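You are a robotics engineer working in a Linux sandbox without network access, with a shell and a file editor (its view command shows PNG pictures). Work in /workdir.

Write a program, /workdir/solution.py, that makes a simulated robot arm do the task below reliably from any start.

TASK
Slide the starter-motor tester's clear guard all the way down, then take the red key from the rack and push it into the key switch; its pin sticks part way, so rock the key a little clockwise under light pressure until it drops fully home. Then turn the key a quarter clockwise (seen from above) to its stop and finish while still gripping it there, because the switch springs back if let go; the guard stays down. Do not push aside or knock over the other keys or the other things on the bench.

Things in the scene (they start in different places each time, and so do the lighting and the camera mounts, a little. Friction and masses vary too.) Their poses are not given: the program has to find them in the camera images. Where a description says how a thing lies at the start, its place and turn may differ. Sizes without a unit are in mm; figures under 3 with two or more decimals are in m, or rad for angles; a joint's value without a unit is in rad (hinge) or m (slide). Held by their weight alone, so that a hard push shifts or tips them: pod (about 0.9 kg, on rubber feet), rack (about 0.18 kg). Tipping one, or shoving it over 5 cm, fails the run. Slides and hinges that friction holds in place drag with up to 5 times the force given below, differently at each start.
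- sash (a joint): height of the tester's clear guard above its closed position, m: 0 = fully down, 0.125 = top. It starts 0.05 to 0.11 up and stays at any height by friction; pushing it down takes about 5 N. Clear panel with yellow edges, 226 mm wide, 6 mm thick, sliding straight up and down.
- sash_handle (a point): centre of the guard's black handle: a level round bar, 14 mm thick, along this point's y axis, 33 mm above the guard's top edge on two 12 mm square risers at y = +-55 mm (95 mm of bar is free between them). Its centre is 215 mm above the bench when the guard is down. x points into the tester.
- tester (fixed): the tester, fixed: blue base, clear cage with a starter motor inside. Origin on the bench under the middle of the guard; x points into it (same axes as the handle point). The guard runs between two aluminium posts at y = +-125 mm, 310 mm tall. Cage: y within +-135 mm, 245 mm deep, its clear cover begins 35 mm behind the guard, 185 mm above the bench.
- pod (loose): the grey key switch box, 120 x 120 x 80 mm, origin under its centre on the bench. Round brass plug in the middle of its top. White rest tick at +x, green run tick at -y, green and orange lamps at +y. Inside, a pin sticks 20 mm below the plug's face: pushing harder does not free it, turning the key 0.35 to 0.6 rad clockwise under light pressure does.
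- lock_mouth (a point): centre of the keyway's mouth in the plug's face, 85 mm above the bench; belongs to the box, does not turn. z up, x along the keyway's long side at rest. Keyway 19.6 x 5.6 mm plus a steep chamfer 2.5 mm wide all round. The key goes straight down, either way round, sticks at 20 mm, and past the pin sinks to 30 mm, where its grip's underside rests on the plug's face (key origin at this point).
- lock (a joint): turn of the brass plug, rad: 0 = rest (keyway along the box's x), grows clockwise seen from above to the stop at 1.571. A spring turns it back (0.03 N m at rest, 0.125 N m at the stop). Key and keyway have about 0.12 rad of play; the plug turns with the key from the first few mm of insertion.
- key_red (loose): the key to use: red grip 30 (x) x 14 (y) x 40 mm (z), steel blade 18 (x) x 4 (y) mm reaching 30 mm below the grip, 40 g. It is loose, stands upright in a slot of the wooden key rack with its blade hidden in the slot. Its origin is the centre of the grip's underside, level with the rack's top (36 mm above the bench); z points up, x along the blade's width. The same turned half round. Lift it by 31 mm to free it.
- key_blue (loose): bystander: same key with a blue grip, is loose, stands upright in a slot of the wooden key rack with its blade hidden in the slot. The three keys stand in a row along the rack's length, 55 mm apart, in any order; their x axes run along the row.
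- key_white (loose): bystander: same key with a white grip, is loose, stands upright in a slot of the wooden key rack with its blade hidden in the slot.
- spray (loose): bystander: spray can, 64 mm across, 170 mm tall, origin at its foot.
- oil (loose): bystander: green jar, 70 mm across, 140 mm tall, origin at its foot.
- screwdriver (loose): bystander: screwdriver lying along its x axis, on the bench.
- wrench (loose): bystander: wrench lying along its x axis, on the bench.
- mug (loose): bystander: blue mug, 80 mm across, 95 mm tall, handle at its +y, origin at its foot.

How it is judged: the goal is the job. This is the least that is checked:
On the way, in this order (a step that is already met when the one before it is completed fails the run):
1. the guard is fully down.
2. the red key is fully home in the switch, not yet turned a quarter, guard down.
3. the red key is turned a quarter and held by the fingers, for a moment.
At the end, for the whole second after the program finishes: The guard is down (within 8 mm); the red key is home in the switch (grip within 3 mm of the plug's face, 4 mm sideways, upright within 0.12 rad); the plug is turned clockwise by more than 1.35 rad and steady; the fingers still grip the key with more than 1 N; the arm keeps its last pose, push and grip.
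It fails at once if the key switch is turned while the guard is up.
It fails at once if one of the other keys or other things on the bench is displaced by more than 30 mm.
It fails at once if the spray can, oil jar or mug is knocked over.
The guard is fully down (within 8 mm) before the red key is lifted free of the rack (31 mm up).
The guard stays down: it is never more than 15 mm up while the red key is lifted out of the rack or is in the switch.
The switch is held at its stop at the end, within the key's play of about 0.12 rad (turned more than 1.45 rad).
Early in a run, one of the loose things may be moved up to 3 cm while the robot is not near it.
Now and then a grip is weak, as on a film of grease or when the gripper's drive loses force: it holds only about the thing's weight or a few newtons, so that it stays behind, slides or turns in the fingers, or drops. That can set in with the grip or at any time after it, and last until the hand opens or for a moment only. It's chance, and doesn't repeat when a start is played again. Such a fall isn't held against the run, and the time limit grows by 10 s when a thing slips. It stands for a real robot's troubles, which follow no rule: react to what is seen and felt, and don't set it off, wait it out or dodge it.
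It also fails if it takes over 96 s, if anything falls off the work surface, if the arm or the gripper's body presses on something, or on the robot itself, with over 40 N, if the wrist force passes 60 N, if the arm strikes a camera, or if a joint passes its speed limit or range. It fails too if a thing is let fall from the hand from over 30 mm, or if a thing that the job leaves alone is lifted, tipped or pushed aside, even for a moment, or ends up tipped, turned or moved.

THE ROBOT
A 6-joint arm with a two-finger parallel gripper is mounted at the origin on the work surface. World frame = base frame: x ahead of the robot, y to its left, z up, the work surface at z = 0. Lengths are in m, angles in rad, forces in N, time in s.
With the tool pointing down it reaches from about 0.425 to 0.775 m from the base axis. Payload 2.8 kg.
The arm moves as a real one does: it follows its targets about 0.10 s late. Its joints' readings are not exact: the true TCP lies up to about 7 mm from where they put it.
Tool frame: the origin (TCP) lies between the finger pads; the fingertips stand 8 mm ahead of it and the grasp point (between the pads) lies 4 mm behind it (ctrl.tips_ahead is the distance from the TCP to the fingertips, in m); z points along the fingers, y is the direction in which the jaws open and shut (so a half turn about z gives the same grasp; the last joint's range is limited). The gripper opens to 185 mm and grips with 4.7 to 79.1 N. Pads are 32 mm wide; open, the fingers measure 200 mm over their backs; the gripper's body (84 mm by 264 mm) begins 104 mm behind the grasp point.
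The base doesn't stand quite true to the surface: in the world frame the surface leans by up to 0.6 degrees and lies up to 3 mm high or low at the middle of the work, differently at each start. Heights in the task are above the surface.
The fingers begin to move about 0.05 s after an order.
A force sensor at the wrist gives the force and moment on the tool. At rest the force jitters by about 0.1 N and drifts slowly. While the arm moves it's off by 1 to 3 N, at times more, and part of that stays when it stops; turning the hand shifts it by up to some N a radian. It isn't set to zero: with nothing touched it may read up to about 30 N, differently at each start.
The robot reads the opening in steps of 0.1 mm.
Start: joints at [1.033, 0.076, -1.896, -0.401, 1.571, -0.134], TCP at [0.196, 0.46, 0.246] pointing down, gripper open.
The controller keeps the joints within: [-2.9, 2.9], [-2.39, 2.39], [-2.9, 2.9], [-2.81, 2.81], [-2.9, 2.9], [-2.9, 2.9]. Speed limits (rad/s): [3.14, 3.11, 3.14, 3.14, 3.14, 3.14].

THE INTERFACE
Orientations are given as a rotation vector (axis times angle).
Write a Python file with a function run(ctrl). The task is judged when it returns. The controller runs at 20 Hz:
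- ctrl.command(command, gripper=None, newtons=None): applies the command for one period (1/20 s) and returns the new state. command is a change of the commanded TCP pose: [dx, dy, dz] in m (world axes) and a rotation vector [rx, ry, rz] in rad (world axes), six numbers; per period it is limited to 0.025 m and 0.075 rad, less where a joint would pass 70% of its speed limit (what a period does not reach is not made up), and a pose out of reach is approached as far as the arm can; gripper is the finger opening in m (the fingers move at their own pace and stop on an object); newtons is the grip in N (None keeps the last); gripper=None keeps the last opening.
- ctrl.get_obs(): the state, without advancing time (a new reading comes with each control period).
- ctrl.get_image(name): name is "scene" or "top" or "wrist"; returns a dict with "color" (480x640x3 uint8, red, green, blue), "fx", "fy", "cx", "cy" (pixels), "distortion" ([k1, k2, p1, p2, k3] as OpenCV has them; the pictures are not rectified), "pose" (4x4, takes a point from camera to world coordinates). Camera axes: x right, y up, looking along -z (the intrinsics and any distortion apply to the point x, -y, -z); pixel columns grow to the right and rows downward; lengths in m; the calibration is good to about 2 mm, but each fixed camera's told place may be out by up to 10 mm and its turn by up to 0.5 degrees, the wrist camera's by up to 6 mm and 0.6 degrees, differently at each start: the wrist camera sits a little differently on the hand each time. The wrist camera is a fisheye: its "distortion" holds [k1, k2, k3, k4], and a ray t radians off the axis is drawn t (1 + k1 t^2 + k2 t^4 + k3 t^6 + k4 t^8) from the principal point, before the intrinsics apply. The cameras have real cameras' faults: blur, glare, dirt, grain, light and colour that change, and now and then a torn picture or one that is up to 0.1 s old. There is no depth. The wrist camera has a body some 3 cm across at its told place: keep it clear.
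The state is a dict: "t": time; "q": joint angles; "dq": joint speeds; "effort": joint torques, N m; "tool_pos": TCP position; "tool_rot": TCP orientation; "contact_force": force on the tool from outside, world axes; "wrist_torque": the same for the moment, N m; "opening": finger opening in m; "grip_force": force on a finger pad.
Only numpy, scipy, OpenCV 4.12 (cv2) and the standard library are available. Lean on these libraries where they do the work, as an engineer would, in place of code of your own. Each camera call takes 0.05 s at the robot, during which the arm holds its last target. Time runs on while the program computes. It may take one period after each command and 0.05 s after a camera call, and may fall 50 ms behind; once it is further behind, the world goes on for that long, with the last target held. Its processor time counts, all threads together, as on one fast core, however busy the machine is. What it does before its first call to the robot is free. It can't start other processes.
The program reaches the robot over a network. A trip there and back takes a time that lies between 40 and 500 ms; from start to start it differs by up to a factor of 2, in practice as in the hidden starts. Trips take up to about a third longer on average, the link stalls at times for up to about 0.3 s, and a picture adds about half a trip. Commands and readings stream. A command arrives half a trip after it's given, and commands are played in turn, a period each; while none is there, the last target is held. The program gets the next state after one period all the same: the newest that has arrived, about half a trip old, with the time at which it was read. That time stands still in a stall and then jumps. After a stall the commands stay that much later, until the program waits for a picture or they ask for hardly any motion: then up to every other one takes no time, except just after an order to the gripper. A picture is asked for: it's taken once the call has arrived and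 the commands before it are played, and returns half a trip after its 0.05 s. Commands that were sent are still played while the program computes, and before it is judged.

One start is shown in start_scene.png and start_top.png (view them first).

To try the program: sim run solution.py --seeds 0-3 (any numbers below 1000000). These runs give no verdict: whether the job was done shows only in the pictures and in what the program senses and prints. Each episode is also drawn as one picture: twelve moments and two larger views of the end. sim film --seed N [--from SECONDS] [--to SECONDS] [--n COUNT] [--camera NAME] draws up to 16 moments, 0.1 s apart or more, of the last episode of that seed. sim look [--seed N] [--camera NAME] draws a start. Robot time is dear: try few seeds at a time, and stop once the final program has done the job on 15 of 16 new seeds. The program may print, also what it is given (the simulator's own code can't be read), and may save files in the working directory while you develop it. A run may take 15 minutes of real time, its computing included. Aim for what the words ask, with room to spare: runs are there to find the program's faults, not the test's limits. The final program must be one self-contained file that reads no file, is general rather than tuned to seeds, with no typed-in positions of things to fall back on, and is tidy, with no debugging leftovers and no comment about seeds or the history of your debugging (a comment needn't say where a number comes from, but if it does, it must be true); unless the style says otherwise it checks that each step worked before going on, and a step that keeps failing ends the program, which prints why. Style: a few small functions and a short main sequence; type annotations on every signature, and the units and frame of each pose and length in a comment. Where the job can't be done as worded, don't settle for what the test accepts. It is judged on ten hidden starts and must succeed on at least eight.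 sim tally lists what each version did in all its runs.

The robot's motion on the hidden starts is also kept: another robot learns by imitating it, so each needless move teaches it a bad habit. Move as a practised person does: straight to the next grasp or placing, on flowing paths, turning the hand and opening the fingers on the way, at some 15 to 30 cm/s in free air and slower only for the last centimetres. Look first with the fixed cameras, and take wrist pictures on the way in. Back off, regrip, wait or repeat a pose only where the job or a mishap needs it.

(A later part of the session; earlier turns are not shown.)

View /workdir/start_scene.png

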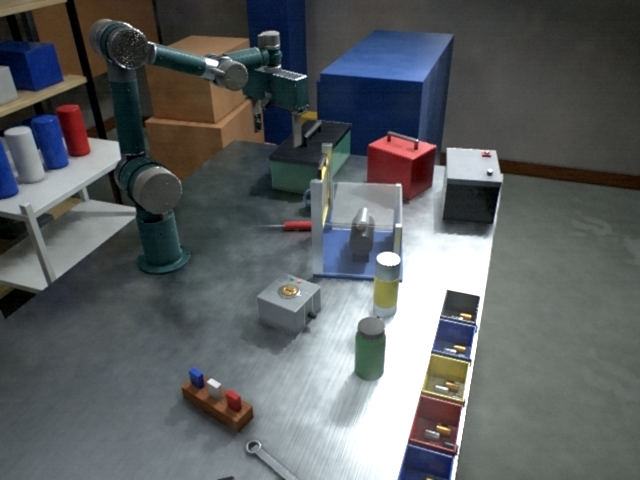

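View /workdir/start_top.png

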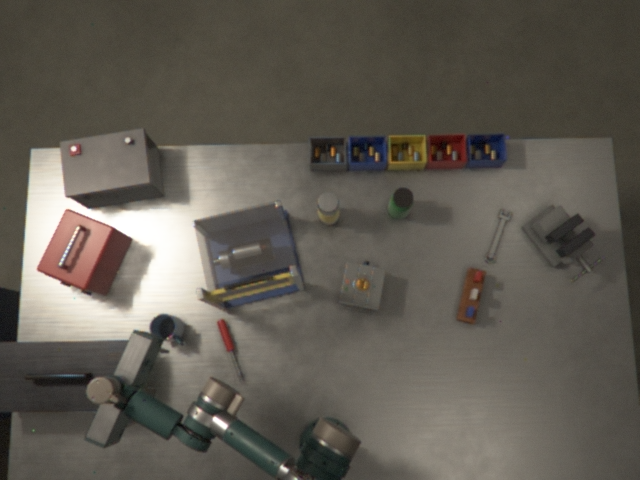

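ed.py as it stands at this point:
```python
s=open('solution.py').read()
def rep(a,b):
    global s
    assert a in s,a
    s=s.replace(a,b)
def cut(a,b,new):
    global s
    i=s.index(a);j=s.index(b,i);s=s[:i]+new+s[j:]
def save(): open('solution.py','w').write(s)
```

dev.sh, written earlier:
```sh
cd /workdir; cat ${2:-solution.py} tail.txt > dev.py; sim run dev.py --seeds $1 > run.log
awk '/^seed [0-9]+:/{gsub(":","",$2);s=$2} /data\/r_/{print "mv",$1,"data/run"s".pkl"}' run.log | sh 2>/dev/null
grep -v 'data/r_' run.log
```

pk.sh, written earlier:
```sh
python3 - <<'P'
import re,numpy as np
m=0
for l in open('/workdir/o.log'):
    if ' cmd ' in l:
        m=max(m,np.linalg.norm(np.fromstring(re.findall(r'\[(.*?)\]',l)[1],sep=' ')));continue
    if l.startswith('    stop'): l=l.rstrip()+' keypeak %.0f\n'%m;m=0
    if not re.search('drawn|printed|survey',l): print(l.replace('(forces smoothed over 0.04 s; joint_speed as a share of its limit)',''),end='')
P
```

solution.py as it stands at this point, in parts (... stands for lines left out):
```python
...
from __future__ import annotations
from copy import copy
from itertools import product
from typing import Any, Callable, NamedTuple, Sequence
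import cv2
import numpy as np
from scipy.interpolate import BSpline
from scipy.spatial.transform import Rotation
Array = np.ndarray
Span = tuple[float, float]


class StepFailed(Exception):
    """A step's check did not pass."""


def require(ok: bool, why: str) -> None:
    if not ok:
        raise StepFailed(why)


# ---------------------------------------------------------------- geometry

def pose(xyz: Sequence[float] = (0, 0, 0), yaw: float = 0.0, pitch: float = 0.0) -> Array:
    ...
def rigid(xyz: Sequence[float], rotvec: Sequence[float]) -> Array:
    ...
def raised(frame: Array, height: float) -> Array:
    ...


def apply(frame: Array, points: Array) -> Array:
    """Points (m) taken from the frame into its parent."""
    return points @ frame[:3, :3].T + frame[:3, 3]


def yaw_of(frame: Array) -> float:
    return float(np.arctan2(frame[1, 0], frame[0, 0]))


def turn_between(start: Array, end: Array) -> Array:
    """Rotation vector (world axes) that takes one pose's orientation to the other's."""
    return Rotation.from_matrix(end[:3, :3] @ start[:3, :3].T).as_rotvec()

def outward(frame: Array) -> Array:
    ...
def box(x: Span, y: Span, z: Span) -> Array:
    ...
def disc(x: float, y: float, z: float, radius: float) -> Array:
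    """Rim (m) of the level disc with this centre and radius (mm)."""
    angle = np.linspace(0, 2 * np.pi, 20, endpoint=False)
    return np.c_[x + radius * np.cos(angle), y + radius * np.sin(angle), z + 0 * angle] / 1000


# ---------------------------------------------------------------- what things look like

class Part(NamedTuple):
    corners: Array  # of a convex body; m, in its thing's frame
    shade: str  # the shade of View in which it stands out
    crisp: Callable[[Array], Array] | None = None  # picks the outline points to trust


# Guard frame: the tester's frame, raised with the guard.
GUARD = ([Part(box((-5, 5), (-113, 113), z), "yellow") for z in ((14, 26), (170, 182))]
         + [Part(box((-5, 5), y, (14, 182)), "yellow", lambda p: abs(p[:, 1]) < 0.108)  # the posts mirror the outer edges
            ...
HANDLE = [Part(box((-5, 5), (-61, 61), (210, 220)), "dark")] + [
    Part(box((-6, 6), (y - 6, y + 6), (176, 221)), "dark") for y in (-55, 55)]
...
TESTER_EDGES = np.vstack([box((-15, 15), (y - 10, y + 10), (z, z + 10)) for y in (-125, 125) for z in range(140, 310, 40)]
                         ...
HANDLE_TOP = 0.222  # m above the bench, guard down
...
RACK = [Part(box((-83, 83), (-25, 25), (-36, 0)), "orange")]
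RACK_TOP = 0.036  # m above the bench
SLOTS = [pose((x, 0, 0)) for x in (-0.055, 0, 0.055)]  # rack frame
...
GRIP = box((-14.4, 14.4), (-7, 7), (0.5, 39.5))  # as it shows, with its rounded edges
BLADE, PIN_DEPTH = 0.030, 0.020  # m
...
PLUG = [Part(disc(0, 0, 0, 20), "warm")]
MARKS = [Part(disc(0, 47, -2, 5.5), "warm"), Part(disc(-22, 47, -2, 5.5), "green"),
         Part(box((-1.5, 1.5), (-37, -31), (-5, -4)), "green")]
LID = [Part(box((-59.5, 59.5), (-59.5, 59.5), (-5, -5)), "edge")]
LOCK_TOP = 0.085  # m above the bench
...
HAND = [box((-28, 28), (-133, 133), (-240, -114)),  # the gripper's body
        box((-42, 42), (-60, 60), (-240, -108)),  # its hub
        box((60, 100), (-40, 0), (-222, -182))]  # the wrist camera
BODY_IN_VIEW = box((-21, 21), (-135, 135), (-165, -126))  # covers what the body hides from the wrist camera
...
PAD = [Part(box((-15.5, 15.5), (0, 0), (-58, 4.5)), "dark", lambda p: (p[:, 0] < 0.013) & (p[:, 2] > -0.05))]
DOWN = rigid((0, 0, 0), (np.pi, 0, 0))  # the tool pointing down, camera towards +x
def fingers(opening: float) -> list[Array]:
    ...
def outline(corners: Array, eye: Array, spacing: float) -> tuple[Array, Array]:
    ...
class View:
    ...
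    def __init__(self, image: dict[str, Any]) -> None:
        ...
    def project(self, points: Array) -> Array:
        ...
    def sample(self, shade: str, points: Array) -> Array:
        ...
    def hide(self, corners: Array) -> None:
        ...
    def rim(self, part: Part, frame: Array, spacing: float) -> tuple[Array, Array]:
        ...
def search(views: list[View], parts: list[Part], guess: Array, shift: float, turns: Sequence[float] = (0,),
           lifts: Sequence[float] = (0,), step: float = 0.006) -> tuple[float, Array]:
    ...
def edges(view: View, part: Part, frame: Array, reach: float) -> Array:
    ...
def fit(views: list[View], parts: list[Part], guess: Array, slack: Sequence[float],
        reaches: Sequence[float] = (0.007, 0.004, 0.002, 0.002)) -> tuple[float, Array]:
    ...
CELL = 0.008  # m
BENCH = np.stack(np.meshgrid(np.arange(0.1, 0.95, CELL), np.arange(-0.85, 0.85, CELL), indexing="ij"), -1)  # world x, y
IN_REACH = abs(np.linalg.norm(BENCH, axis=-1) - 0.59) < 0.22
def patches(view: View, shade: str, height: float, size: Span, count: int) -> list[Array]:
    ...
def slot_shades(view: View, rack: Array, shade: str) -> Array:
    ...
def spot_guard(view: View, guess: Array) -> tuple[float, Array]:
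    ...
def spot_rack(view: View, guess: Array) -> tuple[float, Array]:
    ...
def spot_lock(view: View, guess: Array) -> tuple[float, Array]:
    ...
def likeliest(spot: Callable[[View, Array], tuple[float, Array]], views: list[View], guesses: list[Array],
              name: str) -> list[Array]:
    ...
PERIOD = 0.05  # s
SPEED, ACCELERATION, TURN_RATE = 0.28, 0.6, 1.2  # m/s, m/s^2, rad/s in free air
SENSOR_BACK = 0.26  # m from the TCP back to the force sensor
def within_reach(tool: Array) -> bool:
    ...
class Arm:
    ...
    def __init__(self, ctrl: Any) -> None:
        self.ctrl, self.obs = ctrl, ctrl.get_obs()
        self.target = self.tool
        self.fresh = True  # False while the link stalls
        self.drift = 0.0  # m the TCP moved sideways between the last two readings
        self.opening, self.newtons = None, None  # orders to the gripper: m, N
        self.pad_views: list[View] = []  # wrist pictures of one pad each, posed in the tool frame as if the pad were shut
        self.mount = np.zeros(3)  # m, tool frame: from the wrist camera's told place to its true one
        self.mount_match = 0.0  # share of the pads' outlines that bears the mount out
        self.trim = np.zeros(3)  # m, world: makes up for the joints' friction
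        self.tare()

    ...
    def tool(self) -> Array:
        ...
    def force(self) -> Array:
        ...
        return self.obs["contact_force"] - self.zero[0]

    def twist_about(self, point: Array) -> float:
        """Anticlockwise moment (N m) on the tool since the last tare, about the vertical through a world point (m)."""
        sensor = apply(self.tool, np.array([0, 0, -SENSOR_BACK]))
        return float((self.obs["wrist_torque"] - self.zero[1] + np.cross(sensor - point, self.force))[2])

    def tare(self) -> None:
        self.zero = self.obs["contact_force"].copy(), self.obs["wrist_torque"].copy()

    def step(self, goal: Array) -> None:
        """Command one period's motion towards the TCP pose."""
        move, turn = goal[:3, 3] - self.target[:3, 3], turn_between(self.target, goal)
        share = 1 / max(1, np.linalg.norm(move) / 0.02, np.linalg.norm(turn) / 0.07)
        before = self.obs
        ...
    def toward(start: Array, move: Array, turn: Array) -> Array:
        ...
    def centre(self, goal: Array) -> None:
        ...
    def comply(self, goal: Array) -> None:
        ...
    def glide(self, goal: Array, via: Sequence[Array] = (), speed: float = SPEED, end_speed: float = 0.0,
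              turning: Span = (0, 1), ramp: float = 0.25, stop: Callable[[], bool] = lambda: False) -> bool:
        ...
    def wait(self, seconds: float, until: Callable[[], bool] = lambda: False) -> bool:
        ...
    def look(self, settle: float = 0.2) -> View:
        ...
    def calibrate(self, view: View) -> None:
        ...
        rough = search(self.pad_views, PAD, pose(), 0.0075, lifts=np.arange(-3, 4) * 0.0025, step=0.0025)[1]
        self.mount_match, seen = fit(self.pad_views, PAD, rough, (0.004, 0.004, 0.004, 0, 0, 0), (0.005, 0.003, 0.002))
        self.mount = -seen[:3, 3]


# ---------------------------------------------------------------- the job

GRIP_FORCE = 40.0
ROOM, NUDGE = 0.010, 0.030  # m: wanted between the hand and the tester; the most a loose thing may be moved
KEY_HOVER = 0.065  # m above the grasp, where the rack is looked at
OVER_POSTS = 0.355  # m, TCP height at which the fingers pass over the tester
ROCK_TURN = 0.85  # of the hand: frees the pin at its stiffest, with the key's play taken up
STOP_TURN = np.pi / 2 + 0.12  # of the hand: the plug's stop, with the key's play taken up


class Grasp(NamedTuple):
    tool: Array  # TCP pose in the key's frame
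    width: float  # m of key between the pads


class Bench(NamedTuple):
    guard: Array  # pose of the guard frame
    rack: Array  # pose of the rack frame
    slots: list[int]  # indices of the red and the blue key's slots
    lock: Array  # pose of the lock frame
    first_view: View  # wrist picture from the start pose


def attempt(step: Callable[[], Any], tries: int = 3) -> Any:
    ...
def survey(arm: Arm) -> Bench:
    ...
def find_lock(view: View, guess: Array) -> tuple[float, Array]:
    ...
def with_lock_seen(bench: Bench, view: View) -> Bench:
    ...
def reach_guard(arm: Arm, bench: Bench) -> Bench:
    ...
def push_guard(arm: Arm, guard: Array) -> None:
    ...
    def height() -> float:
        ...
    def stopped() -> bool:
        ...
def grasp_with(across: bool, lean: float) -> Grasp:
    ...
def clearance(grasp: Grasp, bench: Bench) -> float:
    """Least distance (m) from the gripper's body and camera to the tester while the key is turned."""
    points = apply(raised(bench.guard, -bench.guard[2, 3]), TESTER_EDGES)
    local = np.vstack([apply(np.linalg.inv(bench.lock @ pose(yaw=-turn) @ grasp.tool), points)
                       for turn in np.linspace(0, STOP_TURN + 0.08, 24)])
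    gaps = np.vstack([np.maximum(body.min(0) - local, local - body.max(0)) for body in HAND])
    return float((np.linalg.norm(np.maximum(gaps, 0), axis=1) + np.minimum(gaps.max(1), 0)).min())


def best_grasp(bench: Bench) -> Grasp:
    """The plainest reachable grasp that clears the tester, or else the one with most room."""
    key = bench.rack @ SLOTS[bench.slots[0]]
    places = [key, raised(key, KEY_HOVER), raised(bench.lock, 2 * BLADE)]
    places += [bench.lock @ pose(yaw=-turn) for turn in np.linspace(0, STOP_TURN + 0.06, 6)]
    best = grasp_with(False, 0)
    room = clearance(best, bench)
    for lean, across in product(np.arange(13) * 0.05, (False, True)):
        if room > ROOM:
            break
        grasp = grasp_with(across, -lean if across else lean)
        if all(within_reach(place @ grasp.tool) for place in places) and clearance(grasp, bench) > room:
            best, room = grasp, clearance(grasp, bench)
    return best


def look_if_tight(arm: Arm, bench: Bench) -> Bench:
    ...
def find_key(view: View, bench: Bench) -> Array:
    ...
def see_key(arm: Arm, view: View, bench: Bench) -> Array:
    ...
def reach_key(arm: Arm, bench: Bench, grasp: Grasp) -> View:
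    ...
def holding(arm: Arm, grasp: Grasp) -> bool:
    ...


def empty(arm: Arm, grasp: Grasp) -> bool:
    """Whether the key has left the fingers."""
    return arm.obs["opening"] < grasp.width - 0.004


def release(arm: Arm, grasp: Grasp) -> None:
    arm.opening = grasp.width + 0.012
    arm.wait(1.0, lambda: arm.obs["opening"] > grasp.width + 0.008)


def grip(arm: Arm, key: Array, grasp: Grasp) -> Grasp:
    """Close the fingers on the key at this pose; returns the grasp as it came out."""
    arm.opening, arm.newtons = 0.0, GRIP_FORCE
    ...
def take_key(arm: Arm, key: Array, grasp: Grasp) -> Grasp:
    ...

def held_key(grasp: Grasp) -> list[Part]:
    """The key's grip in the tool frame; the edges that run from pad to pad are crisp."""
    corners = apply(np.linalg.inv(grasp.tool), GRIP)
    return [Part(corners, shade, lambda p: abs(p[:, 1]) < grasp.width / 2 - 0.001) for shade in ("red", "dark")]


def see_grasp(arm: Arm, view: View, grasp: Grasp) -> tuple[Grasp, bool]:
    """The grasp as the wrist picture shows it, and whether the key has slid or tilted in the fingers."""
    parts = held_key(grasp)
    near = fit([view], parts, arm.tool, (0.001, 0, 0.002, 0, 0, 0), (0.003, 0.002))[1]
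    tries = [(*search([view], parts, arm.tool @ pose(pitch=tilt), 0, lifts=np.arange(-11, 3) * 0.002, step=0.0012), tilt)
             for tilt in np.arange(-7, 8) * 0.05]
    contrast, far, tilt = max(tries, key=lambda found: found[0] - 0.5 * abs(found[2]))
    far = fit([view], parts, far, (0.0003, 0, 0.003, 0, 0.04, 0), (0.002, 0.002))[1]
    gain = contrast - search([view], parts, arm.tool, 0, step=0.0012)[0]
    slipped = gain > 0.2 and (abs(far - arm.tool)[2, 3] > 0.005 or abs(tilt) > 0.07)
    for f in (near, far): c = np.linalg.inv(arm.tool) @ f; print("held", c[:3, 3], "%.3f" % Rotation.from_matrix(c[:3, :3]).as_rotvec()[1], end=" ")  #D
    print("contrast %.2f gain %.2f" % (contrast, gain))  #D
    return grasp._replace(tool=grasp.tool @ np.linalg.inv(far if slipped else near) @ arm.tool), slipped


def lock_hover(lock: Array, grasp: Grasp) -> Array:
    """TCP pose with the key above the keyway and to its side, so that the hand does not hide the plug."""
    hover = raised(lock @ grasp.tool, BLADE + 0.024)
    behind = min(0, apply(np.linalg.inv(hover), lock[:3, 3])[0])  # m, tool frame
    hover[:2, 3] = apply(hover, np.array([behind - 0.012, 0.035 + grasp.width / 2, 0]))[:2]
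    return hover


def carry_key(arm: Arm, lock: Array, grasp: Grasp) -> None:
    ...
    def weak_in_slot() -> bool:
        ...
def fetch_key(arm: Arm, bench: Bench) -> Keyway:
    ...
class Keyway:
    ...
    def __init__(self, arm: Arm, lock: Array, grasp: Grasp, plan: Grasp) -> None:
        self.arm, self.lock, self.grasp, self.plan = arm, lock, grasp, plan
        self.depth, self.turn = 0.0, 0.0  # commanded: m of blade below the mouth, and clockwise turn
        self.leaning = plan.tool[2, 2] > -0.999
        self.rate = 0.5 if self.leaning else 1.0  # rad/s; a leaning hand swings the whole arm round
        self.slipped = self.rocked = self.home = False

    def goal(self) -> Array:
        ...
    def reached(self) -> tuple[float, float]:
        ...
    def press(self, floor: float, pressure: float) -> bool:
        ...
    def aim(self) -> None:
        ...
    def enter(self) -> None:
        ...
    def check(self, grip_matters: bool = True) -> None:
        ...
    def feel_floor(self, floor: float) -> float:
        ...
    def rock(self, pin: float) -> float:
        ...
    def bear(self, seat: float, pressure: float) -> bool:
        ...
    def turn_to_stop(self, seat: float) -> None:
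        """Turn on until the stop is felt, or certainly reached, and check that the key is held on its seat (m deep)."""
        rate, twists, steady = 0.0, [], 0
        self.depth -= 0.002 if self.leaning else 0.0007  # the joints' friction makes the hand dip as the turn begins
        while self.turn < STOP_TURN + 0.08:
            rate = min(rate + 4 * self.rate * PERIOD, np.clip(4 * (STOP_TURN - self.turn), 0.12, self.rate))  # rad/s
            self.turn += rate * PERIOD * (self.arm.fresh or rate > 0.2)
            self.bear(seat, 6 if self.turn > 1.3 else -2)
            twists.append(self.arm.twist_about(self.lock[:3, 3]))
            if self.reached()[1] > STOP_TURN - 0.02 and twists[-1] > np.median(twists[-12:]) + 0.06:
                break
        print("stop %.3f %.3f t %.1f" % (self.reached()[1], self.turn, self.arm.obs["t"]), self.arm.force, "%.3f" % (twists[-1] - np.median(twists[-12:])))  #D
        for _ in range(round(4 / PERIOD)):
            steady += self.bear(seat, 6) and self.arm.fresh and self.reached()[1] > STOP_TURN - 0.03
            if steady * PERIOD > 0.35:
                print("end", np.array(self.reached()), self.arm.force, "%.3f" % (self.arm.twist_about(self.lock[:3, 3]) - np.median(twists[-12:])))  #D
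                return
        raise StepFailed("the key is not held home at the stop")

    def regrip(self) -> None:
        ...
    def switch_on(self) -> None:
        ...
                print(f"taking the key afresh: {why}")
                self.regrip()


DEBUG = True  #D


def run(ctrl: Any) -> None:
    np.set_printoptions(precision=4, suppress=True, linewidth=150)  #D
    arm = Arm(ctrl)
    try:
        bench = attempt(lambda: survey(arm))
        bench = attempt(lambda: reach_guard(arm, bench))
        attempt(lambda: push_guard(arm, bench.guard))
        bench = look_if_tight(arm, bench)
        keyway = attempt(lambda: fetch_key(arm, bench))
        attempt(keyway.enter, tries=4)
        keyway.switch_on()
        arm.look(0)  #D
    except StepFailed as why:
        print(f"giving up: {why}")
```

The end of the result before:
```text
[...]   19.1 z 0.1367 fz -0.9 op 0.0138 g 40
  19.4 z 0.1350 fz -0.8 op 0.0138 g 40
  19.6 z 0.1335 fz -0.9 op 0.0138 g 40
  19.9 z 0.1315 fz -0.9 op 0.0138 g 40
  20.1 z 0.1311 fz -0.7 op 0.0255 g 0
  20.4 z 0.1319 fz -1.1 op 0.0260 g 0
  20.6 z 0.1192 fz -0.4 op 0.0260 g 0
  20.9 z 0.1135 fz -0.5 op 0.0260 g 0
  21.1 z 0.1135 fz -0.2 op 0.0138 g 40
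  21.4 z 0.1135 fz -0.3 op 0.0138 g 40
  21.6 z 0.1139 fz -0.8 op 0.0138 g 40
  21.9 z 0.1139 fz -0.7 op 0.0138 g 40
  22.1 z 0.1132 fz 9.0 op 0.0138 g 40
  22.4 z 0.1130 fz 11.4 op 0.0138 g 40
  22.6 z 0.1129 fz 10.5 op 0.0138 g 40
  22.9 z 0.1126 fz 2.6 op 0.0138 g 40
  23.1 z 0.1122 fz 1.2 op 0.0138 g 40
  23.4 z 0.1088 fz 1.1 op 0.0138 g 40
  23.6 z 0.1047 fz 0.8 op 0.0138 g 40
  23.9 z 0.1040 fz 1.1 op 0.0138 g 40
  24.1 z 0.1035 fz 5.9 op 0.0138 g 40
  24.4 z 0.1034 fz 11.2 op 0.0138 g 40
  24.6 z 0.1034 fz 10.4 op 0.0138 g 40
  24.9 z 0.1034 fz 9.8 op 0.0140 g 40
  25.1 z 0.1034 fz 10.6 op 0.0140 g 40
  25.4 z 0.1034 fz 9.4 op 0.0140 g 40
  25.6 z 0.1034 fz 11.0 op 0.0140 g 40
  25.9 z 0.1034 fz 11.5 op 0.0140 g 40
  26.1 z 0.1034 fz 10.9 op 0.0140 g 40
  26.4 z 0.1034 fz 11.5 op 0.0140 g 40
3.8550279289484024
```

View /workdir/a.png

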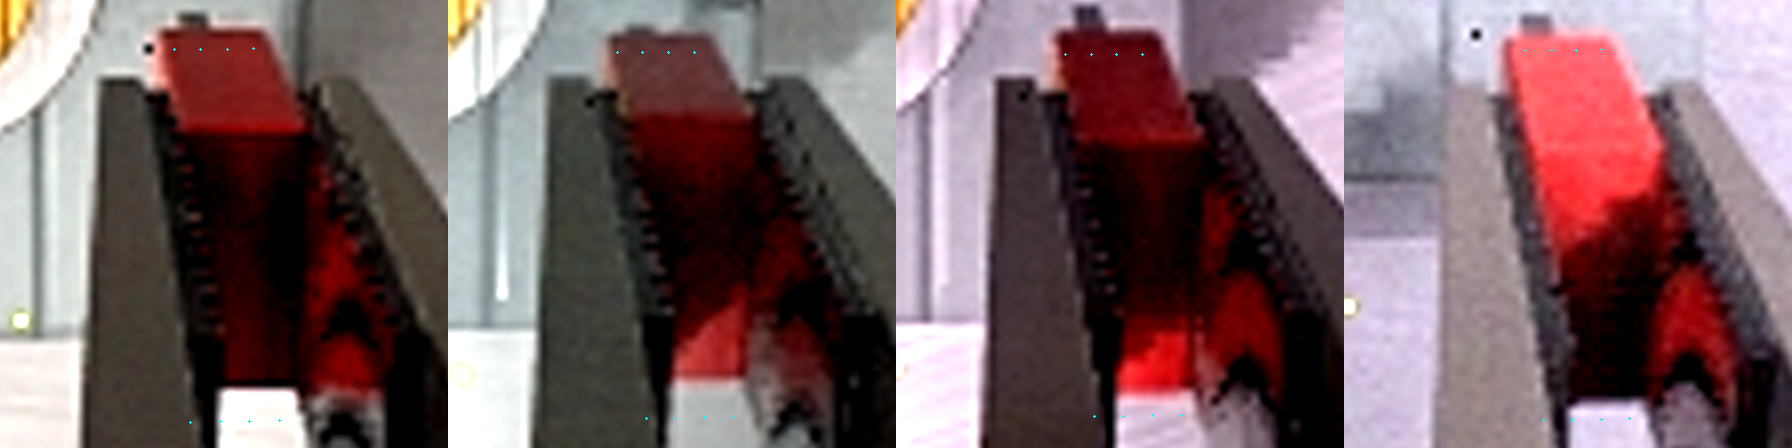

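```bash
cd /workdir && cat > e.py <<'E'
from ed import *
cut("def see_grasp(","def lock_hover(",'''def see_grasp(arm: Arm, view: View, grasp: Grasp) -> tuple[Grasp, bool]:
    """The grasp as the wrist picture shows it, and whether the key has slid or tilted in the fingers."""
    parts, tries = held_key(grasp), []
    for tilt in np.arange(-7, 8) * 0.05:
        contrast, moved = search([view], parts, arm.tool @ pose(pitch=tilt), 0, lifts=np.arange(-11, 3) * 0.002, step=0.0012)
        tries.append((contrast - 0.5 * abs(tilt), tilt, moved))
    contrast, tilt, moved = max(tries, key=lambda found: found[0])
    moved = fit([view], parts, moved, (0.0003, 0, 0.003, 0, 0.04, 0), (0.002, 0.002))[1]
    unmoved = search([view], parts, arm.tool, 0.0012, step=0.0012)[0]
    slipped = bool(contrast > unmoved + 0.18 and (abs(moved - arm.tool)[2, 3] > 0.005 or abs(tilt) > 0.07))
    if not slipped:
        moved = fit([view], parts, arm.tool, (0.001, 0, 0.002, 0, 0, 0), (0.003, 0.002))[1]
    print("held", (np.linalg.inv(arm.tool) @ moved)[:3, 3], "tilt %.2f gain %.2f" % (tilt, contrast - unmoved))  #D
    return grasp._replace(tool=grasp.tool @ np.linalg.inv(moved) @ arm.tool), slipped


''')
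cut("    local = np.vstack([apply(np.linalg.inv(bench.lock","    gaps = ",'''    to_tool = np.linalg.inv(bench.lock @ TURNS @ grasp.tool)
    local = (points @ to_tool[:, :3, :3].transpose(0, 2, 1) + to_tool[:, None, :3, 3]).reshape(-1, 3)
''')
rep('''    places = [key, raised(key, KEY_HOVER), raised(bench.lock, 2 * BLADE)]
    places += [bench.lock @ pose(yaw=-turn) for turn in np.linspace(0, STOP_TURN + 0.06, 6)]
''','''    places = [key, raised(key, KEY_HOVER), raised(bench.lock, 2 * BLADE), *(bench.lock @ TURNS[::4])]
''')
rep('''with the key's play taken up


class Grasp''','''with the key's play taken up
MOST_TURN = STOP_TURN + 0.08  # of the hand, if the stop is not felt before
TURNS = np.array([pose(yaw=-turn) for turn in np.linspace(0, MOST_TURN, 25)])  # the key on its way there, lock frame


class Grasp''')
rep("while self.turn < STOP_TURN + 0.08:","while self.turn < MOST_TURN:")
rep('''def require(ok: bool, why: str) -> None:
''','''def require(ok: bool, why: str) -> None:
    """Fail the current step, for this reason, unless ok."""
''')
rep('''def yaw_of(frame: Array) -> float:
''','''def yaw_of(frame: Array) -> float:
    """Heading of the frame's x axis, anticlockwise seen from above."""
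''')
rep('''    def tare(self) -> None:
''','''    def tare(self) -> None:
        """Take the wrist sensor's present reading as zero."""
''')
rep('''def release(arm: Arm, grasp: Grasp) -> None:
''','''def release(arm: Arm, grasp: Grasp) -> None:
    """Open the fingers just clear of the key."""
''')
rep('''        self.opening, self.newtons = None, None  # orders to the gripper: m, N
''','''        self.opening: float | None = None  # m, order to the gripper
        self.newtons: float | None = None
''')
rep('''class Part(NamedTuple):
''','''class Part(NamedTuple):
    """A piece of a thing whose outline can be seen."""
''')
rep('''class Grasp(NamedTuple):
''','''class Grasp(NamedTuple):
    """How the hand holds the key."""
''')
rep('''class Bench(NamedTuple):
''','''class Bench(NamedTuple):
    """Where things are, as last seen."""
''')
rep('''        self.arm, self.lock, self.grasp, self.plan = arm, lock, grasp, plan
''','''        self.arm, self.lock = arm, lock  # pose of the lock frame
        self.grasp, self.plan = grasp, plan  # as it is, and as it was meant
''')
rep('''def run(ctrl: Any) -> None:
''','''def run(ctrl: Any) -> None:
    """Do the job; a step that keeps failing ends it."""
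''')
rep('''        print(f"giving up: {why}")
''','''        print(f"giving up: {why}")
    else:
        depth, turn = keyway.reached()
        print(f"done: key held {1000 * depth:.1f} mm deep, hand turned {turn:.2f} rad, grip {arm.obs['grip_force']:.0f} N")
''')
rep("GRIP_FORCE = 40.0\n","GRIP_FORCE = 40.0  # N\n")
rep("shade: str  # the shade of View in which it stands out","shade: str  # the one of View.shades in which it stands out")
save()
E
python3 e.py; cp tail0.txt tail.txt; cp solution.py debug.py; grep -v '#D$' debug.py | cat -s > /tmp/s.py; python3 - <<'E'
import re
s=''.join(l for l in open('/workdir/debug.py') if not l.rstrip().endswith('#D'))
s=re.sub(r'\n{4,}','\n\n\n',s)
open('/workdir/solution.py','w').write(s)
E
sed -n '/^# -* the job/,$p' solution.py; awk 'length>125' solution.py | wc -l; python3 -m pyflakes solution.py
```

```bash
cd /workdir && sh dev.sh 35,11 debug.py > o.log; sh pk.sh
```

```text
# ---------------------------------------------------------------- the job

GRIP_FORCE = 40.0  # N
ROOM, NUDGE = 0.010, 0.030  # m: wanted between the hand and the tester; the most a loose thing may be moved
KEY_HOVER = 0.065  # m above the grasp, where the rack is looked at
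OVER_POSTS = 0.355  # m, TCP height at which the fingers pass over the tester
ROCK_TURN = 0.85  # of the hand: frees the pin at its stiffest, with the key's play taken up
STOP_TURN = np.pi / 2 + 0.12  # of the hand: the plug's stop, with the key's play taken up
MOST_TURN = STOP_TURN + 0.08  # of the hand, if the stop is not felt before
TURNS = np.array([pose(yaw=-turn) for turn in np.linspace(0, MOST_TURN, 25)])  # the key on its way there, lock frame


class Grasp(NamedTuple):
    """How the hand holds the key."""
    tool: Array  # TCP pose in the key's frame
    width: float  # m of key between the pads


class Bench(NamedTuple):
    """Where things are, as last seen."""
    guard: Array  # pose of the guard frame
    rack: Array  # pose of the rack frame
    slots: list[int]  # indices of the red and the blue key's slots
    lock: Array  # pose of the lock frame
    first_view: View  # wrist picture from the start pose


def attempt(step: Callable[[], Any], tries: int = 3) -> Any:
    """The step's result, repeating it while its checks fail."""
    for _ in range(tries - 1):
        try:
            return step()
        except StepFailed as why:
            print(f"trying again: {why}")
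    return step()


def survey(arm: Arm) -> Bench:
    """Roughly where things are, seen before the arm moves."""
    top, scene = (View(arm.ctrl.get_image(name)) for name in ("top", "scene"))
    wrist = arm.look(0)
    guesses = [outward(pose((*bar[:2, 3], 0.08), yaw_of(bar) + np.pi / 2))
               for bar in patches(top, "yellow", 0.24, (0.226, 0.03), 4)]
    guards = likeliest(spot_guard, [top, wrist], guesses, "guard")
    racks = likeliest(spot_rack, [top, scene], patches(top, "orange", RACK_TOP, (0.17, 0.05), 4), "key rack")
    locks = likeliest(spot_lock, [top, scene], patches(top, "warm", LOCK_TOP, (0.034, 0.034), 6), "key switch")
    slots = [int(np.argmax(slot_shades(top, racks[0], shade) + slot_shades(scene, racks[1], shade)))
             for shade in ("red", "blue")]
    guard = pose((guards[0][:3, 3] + guards[1][:3, 3]) / 2, yaw_of(guards[0]))
    return Bench(guard, racks[0], slots, outward(locks[0]), wrist)


def find_lock(view: View, guess: Array) -> tuple[float, Array]:
    """How well the lock matches, and its exact pose."""
    lock = fit([view], PLUG + MARKS + LID, spot_lock(view, guess)[1], (0.005, 0.005, 0.0005, 0, 0, 0.05))[1]
    match, lock = fit([view], PLUG + MARKS[:2], lock, (0.002, 0.002, 0, 0, 0, 0), (0.003, 0.002))
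    return match, outward(lock)


def with_lock_seen(bench: Bench, view: View) -> Bench:
    """The bench with the lock's pose renewed, if this wrist picture shows it well."""
    match, lock = find_lock(view, bench.lock)
    return bench._replace(lock=lock) if match > 0.65 else bench


def reach_guard(arm: Arm, bench: Bench) -> Bench:
    """Move above the handle and see from there exactly where the guard is, and the lock if it shows."""
    hover = pose((*bench.guard[:2, 3], 0.36), yaw_of(bench.guard)) @ DOWN
    half_way = np.r_[(arm.target[:2, 3] + hover[:2, 3]) / 2, 0.37]
    arm.opening = 0.07
    arm.glide(hover, [half_way])
    view = arm.look(0.15)
    guard = search([view], GUARD + HANDLE, bench.guard, 0.042, (-0.1, 0, 0.1), (-0.024, -0.012, 0, 0.012, 0.024), 0.007)[1]
    guard = fit([view, bench.first_view], GUARD + HANDLE, guard, (0.01, 0.01, 0.02, 0, 0, 0.1), (0.012, 0.008, 0.005))[1]
    match, guard = fit([view], GUARD + HANDLE, guard, (0.003, 0.003, 0, 0, 0, 0.03), (0.004,))
    require(match > 0.3, "the guard is not under the hand")
    return with_lock_seen(bench._replace(guard=guard), view)


def push_guard(arm: Arm, guard: Array) -> None:
    """Push the handle down with the fingertips until the guard's stop is felt."""
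    shut = pose((*guard[:2, 3], HANDLE_TOP + arm.ctrl.tips_ahead), yaw_of(guard)) @ DOWN
    drags = []  # push needed just above the stop's zone, where any guard is sliding

    def height() -> float:
        return arm.obs["tool_pos"][2] - shut[2, 3]

    def stopped() -> bool:
        if 0.012 < height() < 0.03:
            drags.append(arm.force[2])
        drag = np.median(drags) if drags else 0
        limit = drag + 2.5 if drag > 3 and height() < 0.012 else 30
        return bool(arm.force[2] > limit or np.linalg.norm(arm.force) > 42)

    arm.tare()
    touch = np.clip(guard[2, 3] + 0.02, 0.07, 0.115)  # m above shut
    via = [raised(shut, touch + above)[:3, 3] for above in (0.012, -0.01)]
    arm.glide(raised(shut, 0.005), via, 0.1, 0.012, (0, 0.2), stop=stopped)
    goal = arm.target
    while not stopped() and height() > -0.018:
        creep = np.clip(1.5 * (height() - 0.002), 0.0045, 0.012) * (1 if arm.force[2] < 15 else 0.7)  # m/s
        goal = raised(goal, -arm.fresh * creep * PERIOD)
        arm.comply(goal)
    down = -0.018 < height() < 0.013
    arm.step(raised(arm.target, 0.008))
    if not down:
        arm.glide(raised(shut, 0.13))
        raise StepFailed("the guard's stop was not felt where it should be")


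def grasp_with(across: bool, lean: float) -> Grasp:
    """The key held by its flat faces, or across its width, with the hand leaning towards its camera."""
    height = 0.021 + 0.010 * abs(np.sin(lean))  # m, TCP above the grip's underside
    return Grasp(pose((0, 0, height), across * np.pi / 2, lean) @ DOWN, 0.030 if across else 0.014)


def clearance(grasp: Grasp, bench: Bench) -> float:
    """Least distance (m) from the gripper's body and camera to the tester while the key is turned."""
    points = apply(raised(bench.guard, -bench.guard[2, 3]), TESTER_EDGES)
    to_tool = np.linalg.inv(bench.lock @ TURNS @ grasp.tool)
    local = (points @ to_tool[:, :3, :3].transpose(0, 2, 1) + to_tool[:, None, :3, 3]).reshape(-1, 3)
    gaps = np.vstack([np.maximum(body.min(0) - local, local - body.max(0)) for body in HAND])
    return float((np.linalg.norm(np.maximum(gaps, 0), axis=1) + np.minimum(gaps.max(1), 0)).min())


def best_grasp(bench: Bench) -> Grasp:
    """The plainest reachable grasp that clears the tester, or else the one with most room."""
    key = bench.rack @ SLOTS[bench.slots[0]]
    places = [key, raised(key, KEY_HOVER), raised(bench.lock, 2 * BLADE), *(bench.lock @ TURNS[::4])]
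    best = grasp_with(False, 0)
    room = clearance(best, bench)
    for lean, across in product(np.arange(13) * 0.05, (False, True)):
        if room > ROOM:
            break
        grasp = grasp_with(across, -lean if across else lean)
        if all(within_reach(place @ grasp.tool) for place in places) and clearance(grasp, bench) > room:
            best, room = grasp, clearance(grasp, bench)
    return best


def look_if_tight(arm: Arm, bench: Bench) -> Bench:
    """If a nudge could bring the box too near the tester, look at it while passing over it."""
    if clearance(grasp_with(False, 0), bench) > ROOM + NUDGE:
        return bench
    place = bench.lock[:2, 3] + 0.2 * (bench.rack - bench.lock)[:2, 3]
    here, yaw = arm.target[:3, 3], (yaw_of(bench.guard) + yaw_of(bench.rack)) / 2
    via = [np.r_[here[:2], OVER_POSTS], np.r_[(here[:2] + place) / 2, OVER_POSTS]]
    arm.glide(pose((*place, 0.34), yaw) @ DOWN, via, turning=(0.3, 1))
    return with_lock_seen(bench, arm.look(0.15))


def find_key(view: View, bench: Bench) -> Array:
    """Exact pose of the red key, in the rack that may have been nudged since the survey."""
    red, blue = bench.slots
    parts = RACK + [Part(apply(SLOTS[red], GRIP), "red"), Part(apply(SLOTS[blue], GRIP), "blue")]
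    rack = search([view], parts, bench.rack, 0.056, (-0.2, -0.1, 0, 0.1, 0.2), step=0.007)[1]
    rack = search([view], parts, rack, 0.009, (-0.06, -0.03, 0, 0.03, 0.06), step=0.003)[1]
    rack = fit([view], parts, rack, (0.005, 0.005, 0.003, 0, 0, 0.05), (0.005, 0.003, 0.002))[1]
    match, key = fit([view], [Part(GRIP, "red")], rack @ SLOTS[red], (0.002, 0.002, 0, 0, 0, 0), (0.003, 0.002))
    redness = slot_shades(view, rack, "red")
    require(match > 0.4 and redness[red] > 0.08 and redness.argmax() == red, "the red key is not to be seen in the rack")
    return key


def see_key(arm: Arm, view: View, bench: Bench) -> Array:
    """Exact pose of the red key; if glare washes it out, it is looked at from either side."""
    for sideways in (0.045, -0.09):  # m, tool frame
        try:
            return find_key(view, bench)
        except StepFailed as why:
            print(f"looking again: {why}")
            arm.glide(arm.target @ pose((-0.015, sideways, -0.005)))
            view = arm.look()
    return find_key(view, bench)


def reach_key(arm: Arm, bench: Bench, grasp: Grasp) -> View:
    """Move above the red key, over the tester's post if coming from the guard, and take a wrist picture."""
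    hover = raised(bench.rack @ SLOTS[bench.slots[0]] @ grasp.tool, KEY_HOVER)
    here, there = arm.target[:3, 3], hover[:3, 3]
    via = [there + (0, 0, 0.08)] if here[2] > there[2] + 0.08 else []
    if np.linalg.norm(here[:2] - bench.guard[:2, 3]) < 0.05:
        via = [np.r_[here[:2], OVER_POSTS], np.r_[(here[:2] + there[:2]) / 2, OVER_POSTS], *via]
    arm.opening = grasp.width / 2 + 0.032
    arm.glide(hover, via, turning=(0.15, 0.95))
    return arm.look()


def holding(arm: Arm, grasp: Grasp) -> bool:
    """Whether the fingers squeeze something as wide as the key."""
    return abs(arm.obs["opening"] - grasp.width) < 0.0015 and arm.obs["grip_force"] > 0.6 * GRIP_FORCE


def empty(arm: Arm, grasp: Grasp) -> bool:
    """Whether the key has left the fingers."""
    return arm.obs["opening"] < grasp.width - 0.004


def release(arm: Arm, grasp: Grasp) -> None:
    """Open the fingers just clear of the key."""
    arm.opening = grasp.width + 0.012
    arm.wait(1.0, lambda: arm.obs["opening"] > grasp.width + 0.008)


def grip(arm: Arm, key: Array, grasp: Grasp) -> Grasp:
    """Close the fingers on the key at this pose; returns the grasp as it came out."""
    arm.opening, arm.newtons = 0.0, GRIP_FORCE
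    if not arm.wait(1.0, lambda: holding(arm, grasp)):
        release(arm, grasp)
        raise StepFailed("the grip on the key is poor")
    offset = (np.linalg.inv(key @ grasp.tool) @ arm.tool)[:3, 3]
    return grasp._replace(tool=grasp.tool @ pose(offset * (1, 0, 1)))


def take_key(arm: Arm, key: Array, grasp: Grasp) -> Grasp:
    """Come down around the standing key and grip it."""
    goal = key @ grasp.tool
    arm.glide(raised(goal, 0.012), [raised(goal, 0.038)[:3, 3]], 0.12, 0.05, (0, 0.5))
    for share in np.linspace(0.9, 0, 10):
        arm.centre(raised(goal, 0.012 * share ** 2))
    return grip(arm, key, grasp)


def held_key(grasp: Grasp) -> list[Part]:
    """The key's grip in the tool frame; the edges that run from pad to pad are crisp."""
    corners = apply(np.linalg.inv(grasp.tool), GRIP)
    return [Part(corners, shade, lambda p: abs(p[:, 1]) < grasp.width / 2 - 0.001) for shade in ("red", "dark")]


def see_grasp(arm: Arm, view: View, grasp: Grasp) -> tuple[Grasp, bool]:
    """The grasp as the wrist picture shows it, and whether the key has slid or tilted in the fingers."""
    parts, tries = held_key(grasp), []
    for tilt in np.arange(-7, 8) * 0.05:
        contrast, moved = search([view], parts, arm.tool @ pose(pitch=tilt), 0, lifts=np.arange(-11, 3) * 0.002, step=0.0012)
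        tries.append((contrast - 0.5 * abs(tilt), tilt, moved))
    contrast, tilt, moved = max(tries, key=lambda found: found[0])
    moved = fit([view], parts, moved, (0.0003, 0, 0.003, 0, 0.04, 0), (0.002, 0.002))[1]
    unmoved = search([view], parts, arm.tool, 0.0012, step=0.0012)[0]
    slipped = bool(contrast > unmoved + 0.18 and (abs(moved - arm.tool)[2, 3] > 0.005 or abs(tilt) > 0.07))
    if not slipped:
        moved = fit([view], parts, arm.tool, (0.001, 0, 0.002, 0, 0, 0), (0.003, 0.002))[1]
    return grasp._replace(tool=grasp.tool @ np.linalg.inv(moved) @ arm.tool), slipped


def lock_hover(lock: Array, grasp: Grasp) -> Array:
    """TCP pose with the key above the keyway and to its side, so that the hand does not hide the plug."""
    hover = raised(lock @ grasp.tool, BLADE + 0.024)
    behind = min(0, apply(np.linalg.inv(hover), lock[:3, 3])[0])  # m, tool frame
    hover[:2, 3] = apply(hover, np.array([behind - 0.012, 0.035 + grasp.width / 2, 0]))[:2]
    return hover


def carry_key(arm: Arm, lock: Array, grasp: Grasp) -> None:
    """Draw the key straight out of the rack and bring it to the lock; a grip that fails in the slot is given up."""
    start, hover = arm.target, lock_hover(lock, grasp)
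    here = start[:3, 3]

    def weak_in_slot() -> bool:
        return not holding(arm, grasp) and arm.target[2, 3] - here[2] < BLADE - 0.003

    # As the joints reverse, their friction pulls the hand about 3 mm towards the base, and the rack with it.
    out = here[:2] * (1 + 0.003 / np.linalg.norm(here[:2]))
    via = [np.r_[out, z] for z in (*(here[2] + np.array([0.004, 0.012, 0.04, 0.05])), hover[2, 3] + 0.01)]
    if arm.glide(hover, via, 0.22, turning=(0.3, 1), ramp=0.6, stop=lambda: weak_in_slot() or empty(arm, grasp)):
        return
    if weak_in_slot():
        arm.glide(start, speed=0.08)
        release(arm, grasp)
    raise StepFailed("the key slipped in the fingers")


def fetch_key(arm: Arm, bench: Bench) -> Keyway:
    """Take the red key to the lock, in a grasp that leaves room to turn it."""
    plan = best_grasp(bench)
    view = reach_key(arm, bench, plan)
    bench = with_lock_seen(bench, view)
    if clearance(plan, bench) < min(ROOM / 2, clearance(best_grasp(bench), bench) - 0.002):  # the box has been nudged
        plan = best_grasp(bench)
        view = reach_key(arm, bench, plan)
    key = see_key(arm, view, bench)
    grasp = take_key(arm, key, plan)
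    lock = raised(bench.lock, key[2, 3] - RACK_TOP + LOCK_TOP - bench.lock[2, 3])
    carry_key(arm, lock, grasp)
    return Keyway(arm, lock, grasp, plan)


class Keyway:
    """Works the held key along and about the keyway's axis."""

    def __init__(self, arm: Arm, lock: Array, grasp: Grasp, plan: Grasp) -> None:
        self.arm, self.lock = arm, lock  # pose of the lock frame
        self.grasp, self.plan = grasp, plan  # as it is, and as it was meant
        self.depth, self.turn = 0.0, 0.0  # commanded: m of blade below the mouth, and clockwise turn
        self.leaning = plan.tool[2, 2] > -0.999
        self.rate = 0.5 if self.leaning else 1.0  # rad/s; a leaning hand swings the whole arm round
        self.slipped = self.rocked = self.home = False

    def goal(self) -> Array:
        """The commanded TCP pose."""
        return self.lock @ pose((0, 0, BLADE - self.depth), -self.turn) @ self.grasp.tool

    def reached(self) -> tuple[float, float]:
        """Depth (m) and turn as the arm reads them."""
        key = np.linalg.inv(self.lock) @ self.arm.tool @ np.linalg.inv(self.grasp.tool)
        return BLADE - key[2, 3], -yaw_of(key)

    def press(self, floor: float, pressure: float) -> bool:
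        """Feed the depth for one period towards this pressure, slowly near floor (m); returns whether it is on."""
        force = self.arm.force[2]
        if force < pressure:
            wary = force > 3.5 or self.slipped
            speed = np.clip(5 * (floor - self.depth), 0.003, 0.007 if wary else 0.018)  # m/s
        else:
            speed = np.clip(0.0008 * (22 - force), -0.012, 0)
        self.depth += self.arm.fresh * speed * PERIOD
        return bool(force >= pressure)

    def aim(self) -> None:
        """Find the lock and the held key in one wrist picture."""
        view = self.arm.look()
        require(not empty(self.arm, self.grasp), "the key has dropped")
        self.grasp, slipped = see_grasp(self.arm, view, self.grasp)
        self.slipped |= slipped
        view.hide(apply(self.arm.tool @ np.linalg.inv(self.grasp.tool), GRIP))
        match, lock = find_lock(view, self.lock)
        if match < 0.5:
            self.arm.glide(self.arm.target @ pose((0, 0.02, -0.02)), speed=0.15)
            raise StepFailed("the key switch is hidden or not where it was")
        self.lock = lock

    def enter(self) -> None:
        """Bring the blade over the keyway and feed it in until it is well inside."""
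        self.aim()
        self.depth = -0.012
        self.arm.tare()
        self.arm.glide(self.goal(), [raised(self.goal(), 0.008)[:3, 3]], 0.12, 0.018)
        for _ in range(round(6 / PERIOD)):
            depth = self.reached()[0]
            if depth > 0.010:
                return
            if np.linalg.norm(self.arm.force) > 30:
                break
            self.press(PIN_DEPTH, 6)
            (self.arm.centre if depth < 0 else self.arm.comply)(self.goal())
        self.arm.glide(lock_hover(self.lock, self.grasp), [raised(self.arm.target, 0.04)[:3, 3]], 0.12)
        raise StepFailed("the key does not go into the keyway")

    def check(self, grip_matters: bool = True) -> None:
        """Fail if the hand runs into something or has lost its hold on the key."""
        require(np.linalg.norm(self.arm.force[:2]) < 28 and self.arm.force[2] < 45, "the hand runs into something")
        require(not grip_matters or holding(self.arm, self.grasp) and not self.slipped, "the grip on the key has failed")

    def feel_floor(self, floor: float) -> float:
        """Feed the key on until it rests on something near floor (m); returns that depth (m)."""
        for _ in range(round(6 / PERIOD)):
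            depth = self.reached()[0]
            pressed = self.press(floor, 3 if depth > floor - 0.004 else 6)
            self.check(pressed or depth > floor - 0.002)  # only a key that is well in may be let go for a new grip
            require(depth < floor + 0.008, "the key slides in the fingers")
            if pressed and depth > floor - 0.008:
                return depth
            self.arm.comply(self.goal())
        raise StepFailed("the key jams in the keyway")

    def rock(self, pin: float) -> float:
        """Turn a little under light pressure until the key has dropped from the pin; returns the seat's depth (m).

        A key that was rocked before a regrip may have dropped already; then a full rock does not move it.
        """
        seat, may_be_home, waited = pin + BLADE - PIN_DEPTH, self.rocked, 0
        for _ in range(round(8 / PERIOD)):
            depth, turn = self.reached()
            self.rocked |= self.turn > 0.2
            self.check()
            require(depth < seat + 0.002, "the key slides in the fingers")
            dropping = depth > pin + 0.001
            pressed = self.press(seat + 0.0005 if dropping else pin, 8 if waited else 4.5)
            if pressed and depth > seat - 0.001 or waited > 15 and may_be_home and depth < pin + 0.002:
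                return depth
            if pressed:
                self.turn = min(ROCK_TURN, self.turn + 0.6 * self.rate * PERIOD)
                waited += turn > ROCK_TURN - 0.02
            require(waited < 25, "the key does not drop past the pin")
            self.arm.step(pose(self.arm.trim) @ self.goal())
        raise StepFailed("the key does not reach its seat")

    def bear(self, seat: float, pressure: float) -> bool:
        """Step to the commanded turn, pressing on the seat (m deep); returns whether the key rests on it."""
        self.check()
        gap = seat - self.reached()[0]
        pressed = self.press(0, pressure if gap < 0.0007 else pressure + 6)
        self.depth = min(self.depth, seat + 0.008)
        self.arm.step(pose(self.arm.trim) @ self.goal())
        return pressed and gap < 0.002

    def turn_to_stop(self, seat: float) -> None:
        """Turn on until the stop is felt, or certainly reached, and check that the key is held on its seat (m deep)."""
        rate, twists, steady = 0.0, [], 0
        self.depth -= 0.002 if self.leaning else 0.0007  # the joints' friction makes the hand dip as the turn begins
        while self.turn < MOST_TURN:
            rate = min(rate + 4 * self.rate * PERIOD, np.clip(4 * (STOP_TURN - self.turn), 0.12, self.rate))  # rad/s
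            self.turn += rate * PERIOD * (self.arm.fresh or rate > 0.2)
            self.bear(seat, 6 if self.turn > 1.3 else -2)
            twists.append(self.arm.twist_about(self.lock[:3, 3]))
            if self.reached()[1] > STOP_TURN - 0.02 and twists[-1] > np.median(twists[-12:]) + 0.06:
                break
        for _ in range(round(4 / PERIOD)):
            steady += self.bear(seat, 6) and self.arm.fresh and self.reached()[1] > STOP_TURN - 0.03
            if steady * PERIOD > 0.35:
                return
        raise StepFailed("the key is not held home at the stop")

    def regrip(self) -> None:
        """Let the switch back to rest and take the key afresh, where it stands in the keyway."""
        turn, self.depth = self.turn, self.reached()[0]
        for phase in np.linspace(0, np.pi, 1 + int(np.ceil(1.5 * turn / self.rate / PERIOD))):
            self.turn = turn * (1 + np.cos(phase)) / 2
            self.arm.step(pose(self.arm.trim) @ self.goal())
        release(self.arm, self.plan)
        self.depth, self.grasp, self.slipped = BLADE if self.home else PIN_DEPTH, self.plan, False
        self.arm.glide(self.goal(), speed=0.08)
        self.arm.wait(0.3)
        self.arm.tare()
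        self.grasp = attempt(lambda: grip(self.arm, raised(self.lock, BLADE - self.depth), self.plan))

    def switch_on(self) -> None:
        """Seat the entered key and turn it to the stop; after a slip, take it afresh and go on."""
        for tries_left in (3, 2, 1, 0):
            try:
                floor = self.feel_floor(BLADE if self.home else PIN_DEPTH)
                seat, self.home = floor if self.home else self.rock(floor), True
                return self.turn_to_stop(seat)
            except StepFailed as why:
                require(tries_left > 0, str(why))
                print(f"taking the key afresh: {why}")
                self.regrip()


def run(ctrl: Any) -> None:
    """Do the job; a step that keeps failing ends it."""
    arm = Arm(ctrl)
    try:
        bench = attempt(lambda: survey(arm))
        bench = attempt(lambda: reach_guard(arm, bench))
        attempt(lambda: push_guard(arm, bench.guard))
        bench = look_if_tight(arm, bench)
        keyway = attempt(lambda: fetch_key(arm, bench))
        attempt(keyway.enter, tries=4)
        keyway.switch_on()
    except StepFailed as why:
        print(f"giving up: {why}")
    else:
        depth, turn = keyway.reached()
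        print(f"done: key held {1000 * depth:.1f} mm deep, hand turned {turn:.2f} rad, grip {arm.obs['grip_force']:.0f} N")
0
```

```text
seed 35: ran (27.52 s, 0.33 s of it while the program computed)
  peaks : {'wrist_N': 33.77, 'joint_speed': 0.46}
    guard 0.86 [0.4704 0.2358 0.1012] -0.074
    lock 0.89 [ 0.4818 -0.0102  0.0849] 0.309 dz -0.0001
    guard stop -0.0023 drag 8.9 t 7.2 [-3.8344 -0.6568 12.0004]
    lock 0.95 [ 0.4834 -0.0094  0.0848] 0.328 dz -0.0001
    lock 0.99 [ 0.4842 -0.0133  0.085 ] 0.320 dz 0.0002
    plan w 0.030 lean 0.50 room 0.007
    key 0.72 [ 0.6065 -0.3271  0.0335] -0.485 [0.0002 0.5385 0.    ] [-0.     -0.0004  0.    ]
    grip t 14.1 [ 0.0005  0.0005 -0.0009]
    held [-0.0003  0.     -0.0001] tilt 0.10 gain 0.10
    lock 1.00 [ 0.4862 -0.0133  0.0826] 0.332 dz 0.0000
    pin 0.0171 t 19.7 [-0.1604 -2.3917  9.5766] [ 0.     -0.0006  0.    ]
    seat 0.0262 turn 0.44 t 21.9 [-5.8427 -0.2455  4.8386]
    stop 1.736 1.765 t 25.5 [-13.1436   5.6716   7.9735] 0.065 keypeak 36
    end [0.0279 1.7662] [-11.9706   4.7606   7.9943] 0.237
    done: key held 27.9 mm deep, hand turned 1.77 rad, grip 40 N
seed 11: ran (30.67 s, 0.34 s of it while the program computed)
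  peaks : {'wrist_N': 27.76, 'joint_speed': 0.45}
    guard 0.80 [0.5176 0.2121 0.0618] -0.139
    lock 0.56 [ 0.4271 -0.0526  0.085 ] 0.315 dz -0.0000
    guard stop -0.0080 drag 8.9 t 8.5 [-4.0015 -1.5126 12.3874]
    lock 1.00 [ 0.4195 -0.0279  0.0849] -0.305 dz -0.0001
    lock 1.00 [ 0.4219 -0.0289  0.0847] -0.305 dz -0.0002
    plan w 0.030 lean 0.30 room 0.009
    key 0.68 [ 0.4323 -0.2367  0.0323] 0.090 [-0.0181  0.6601 -0.3644] [ 0.     -0.0001  0.    ]
    grip t 16.2 [ 0.0008  0.0003 -0.0006]
    held [-0.0002  0.     -0.0002] tilt 0.00 gain -0.03
    lock 1.00 [ 0.4208 -0.0259  0.0814] -0.307 dz 0.0001
    pin 0.0204 t 22.1 [-2.3528  0.9489  4.5411] [-0.0003 -0.0003  0.    ]
    seat 0.0305 turn 0.42 t 25.1 [-3.4408  2.7927  6.3666]
    stop 1.702 1.743 t 28.6 [-6.3578  6.5732 17.9122] 0.081 keypeak 20
    end [0.0309 1.7414] [-6.164   5.7154 17.1277] 0.321
    done: key held 31.0 mm deep, hand turned 1.74 rad, grip 40 N
2 run
```

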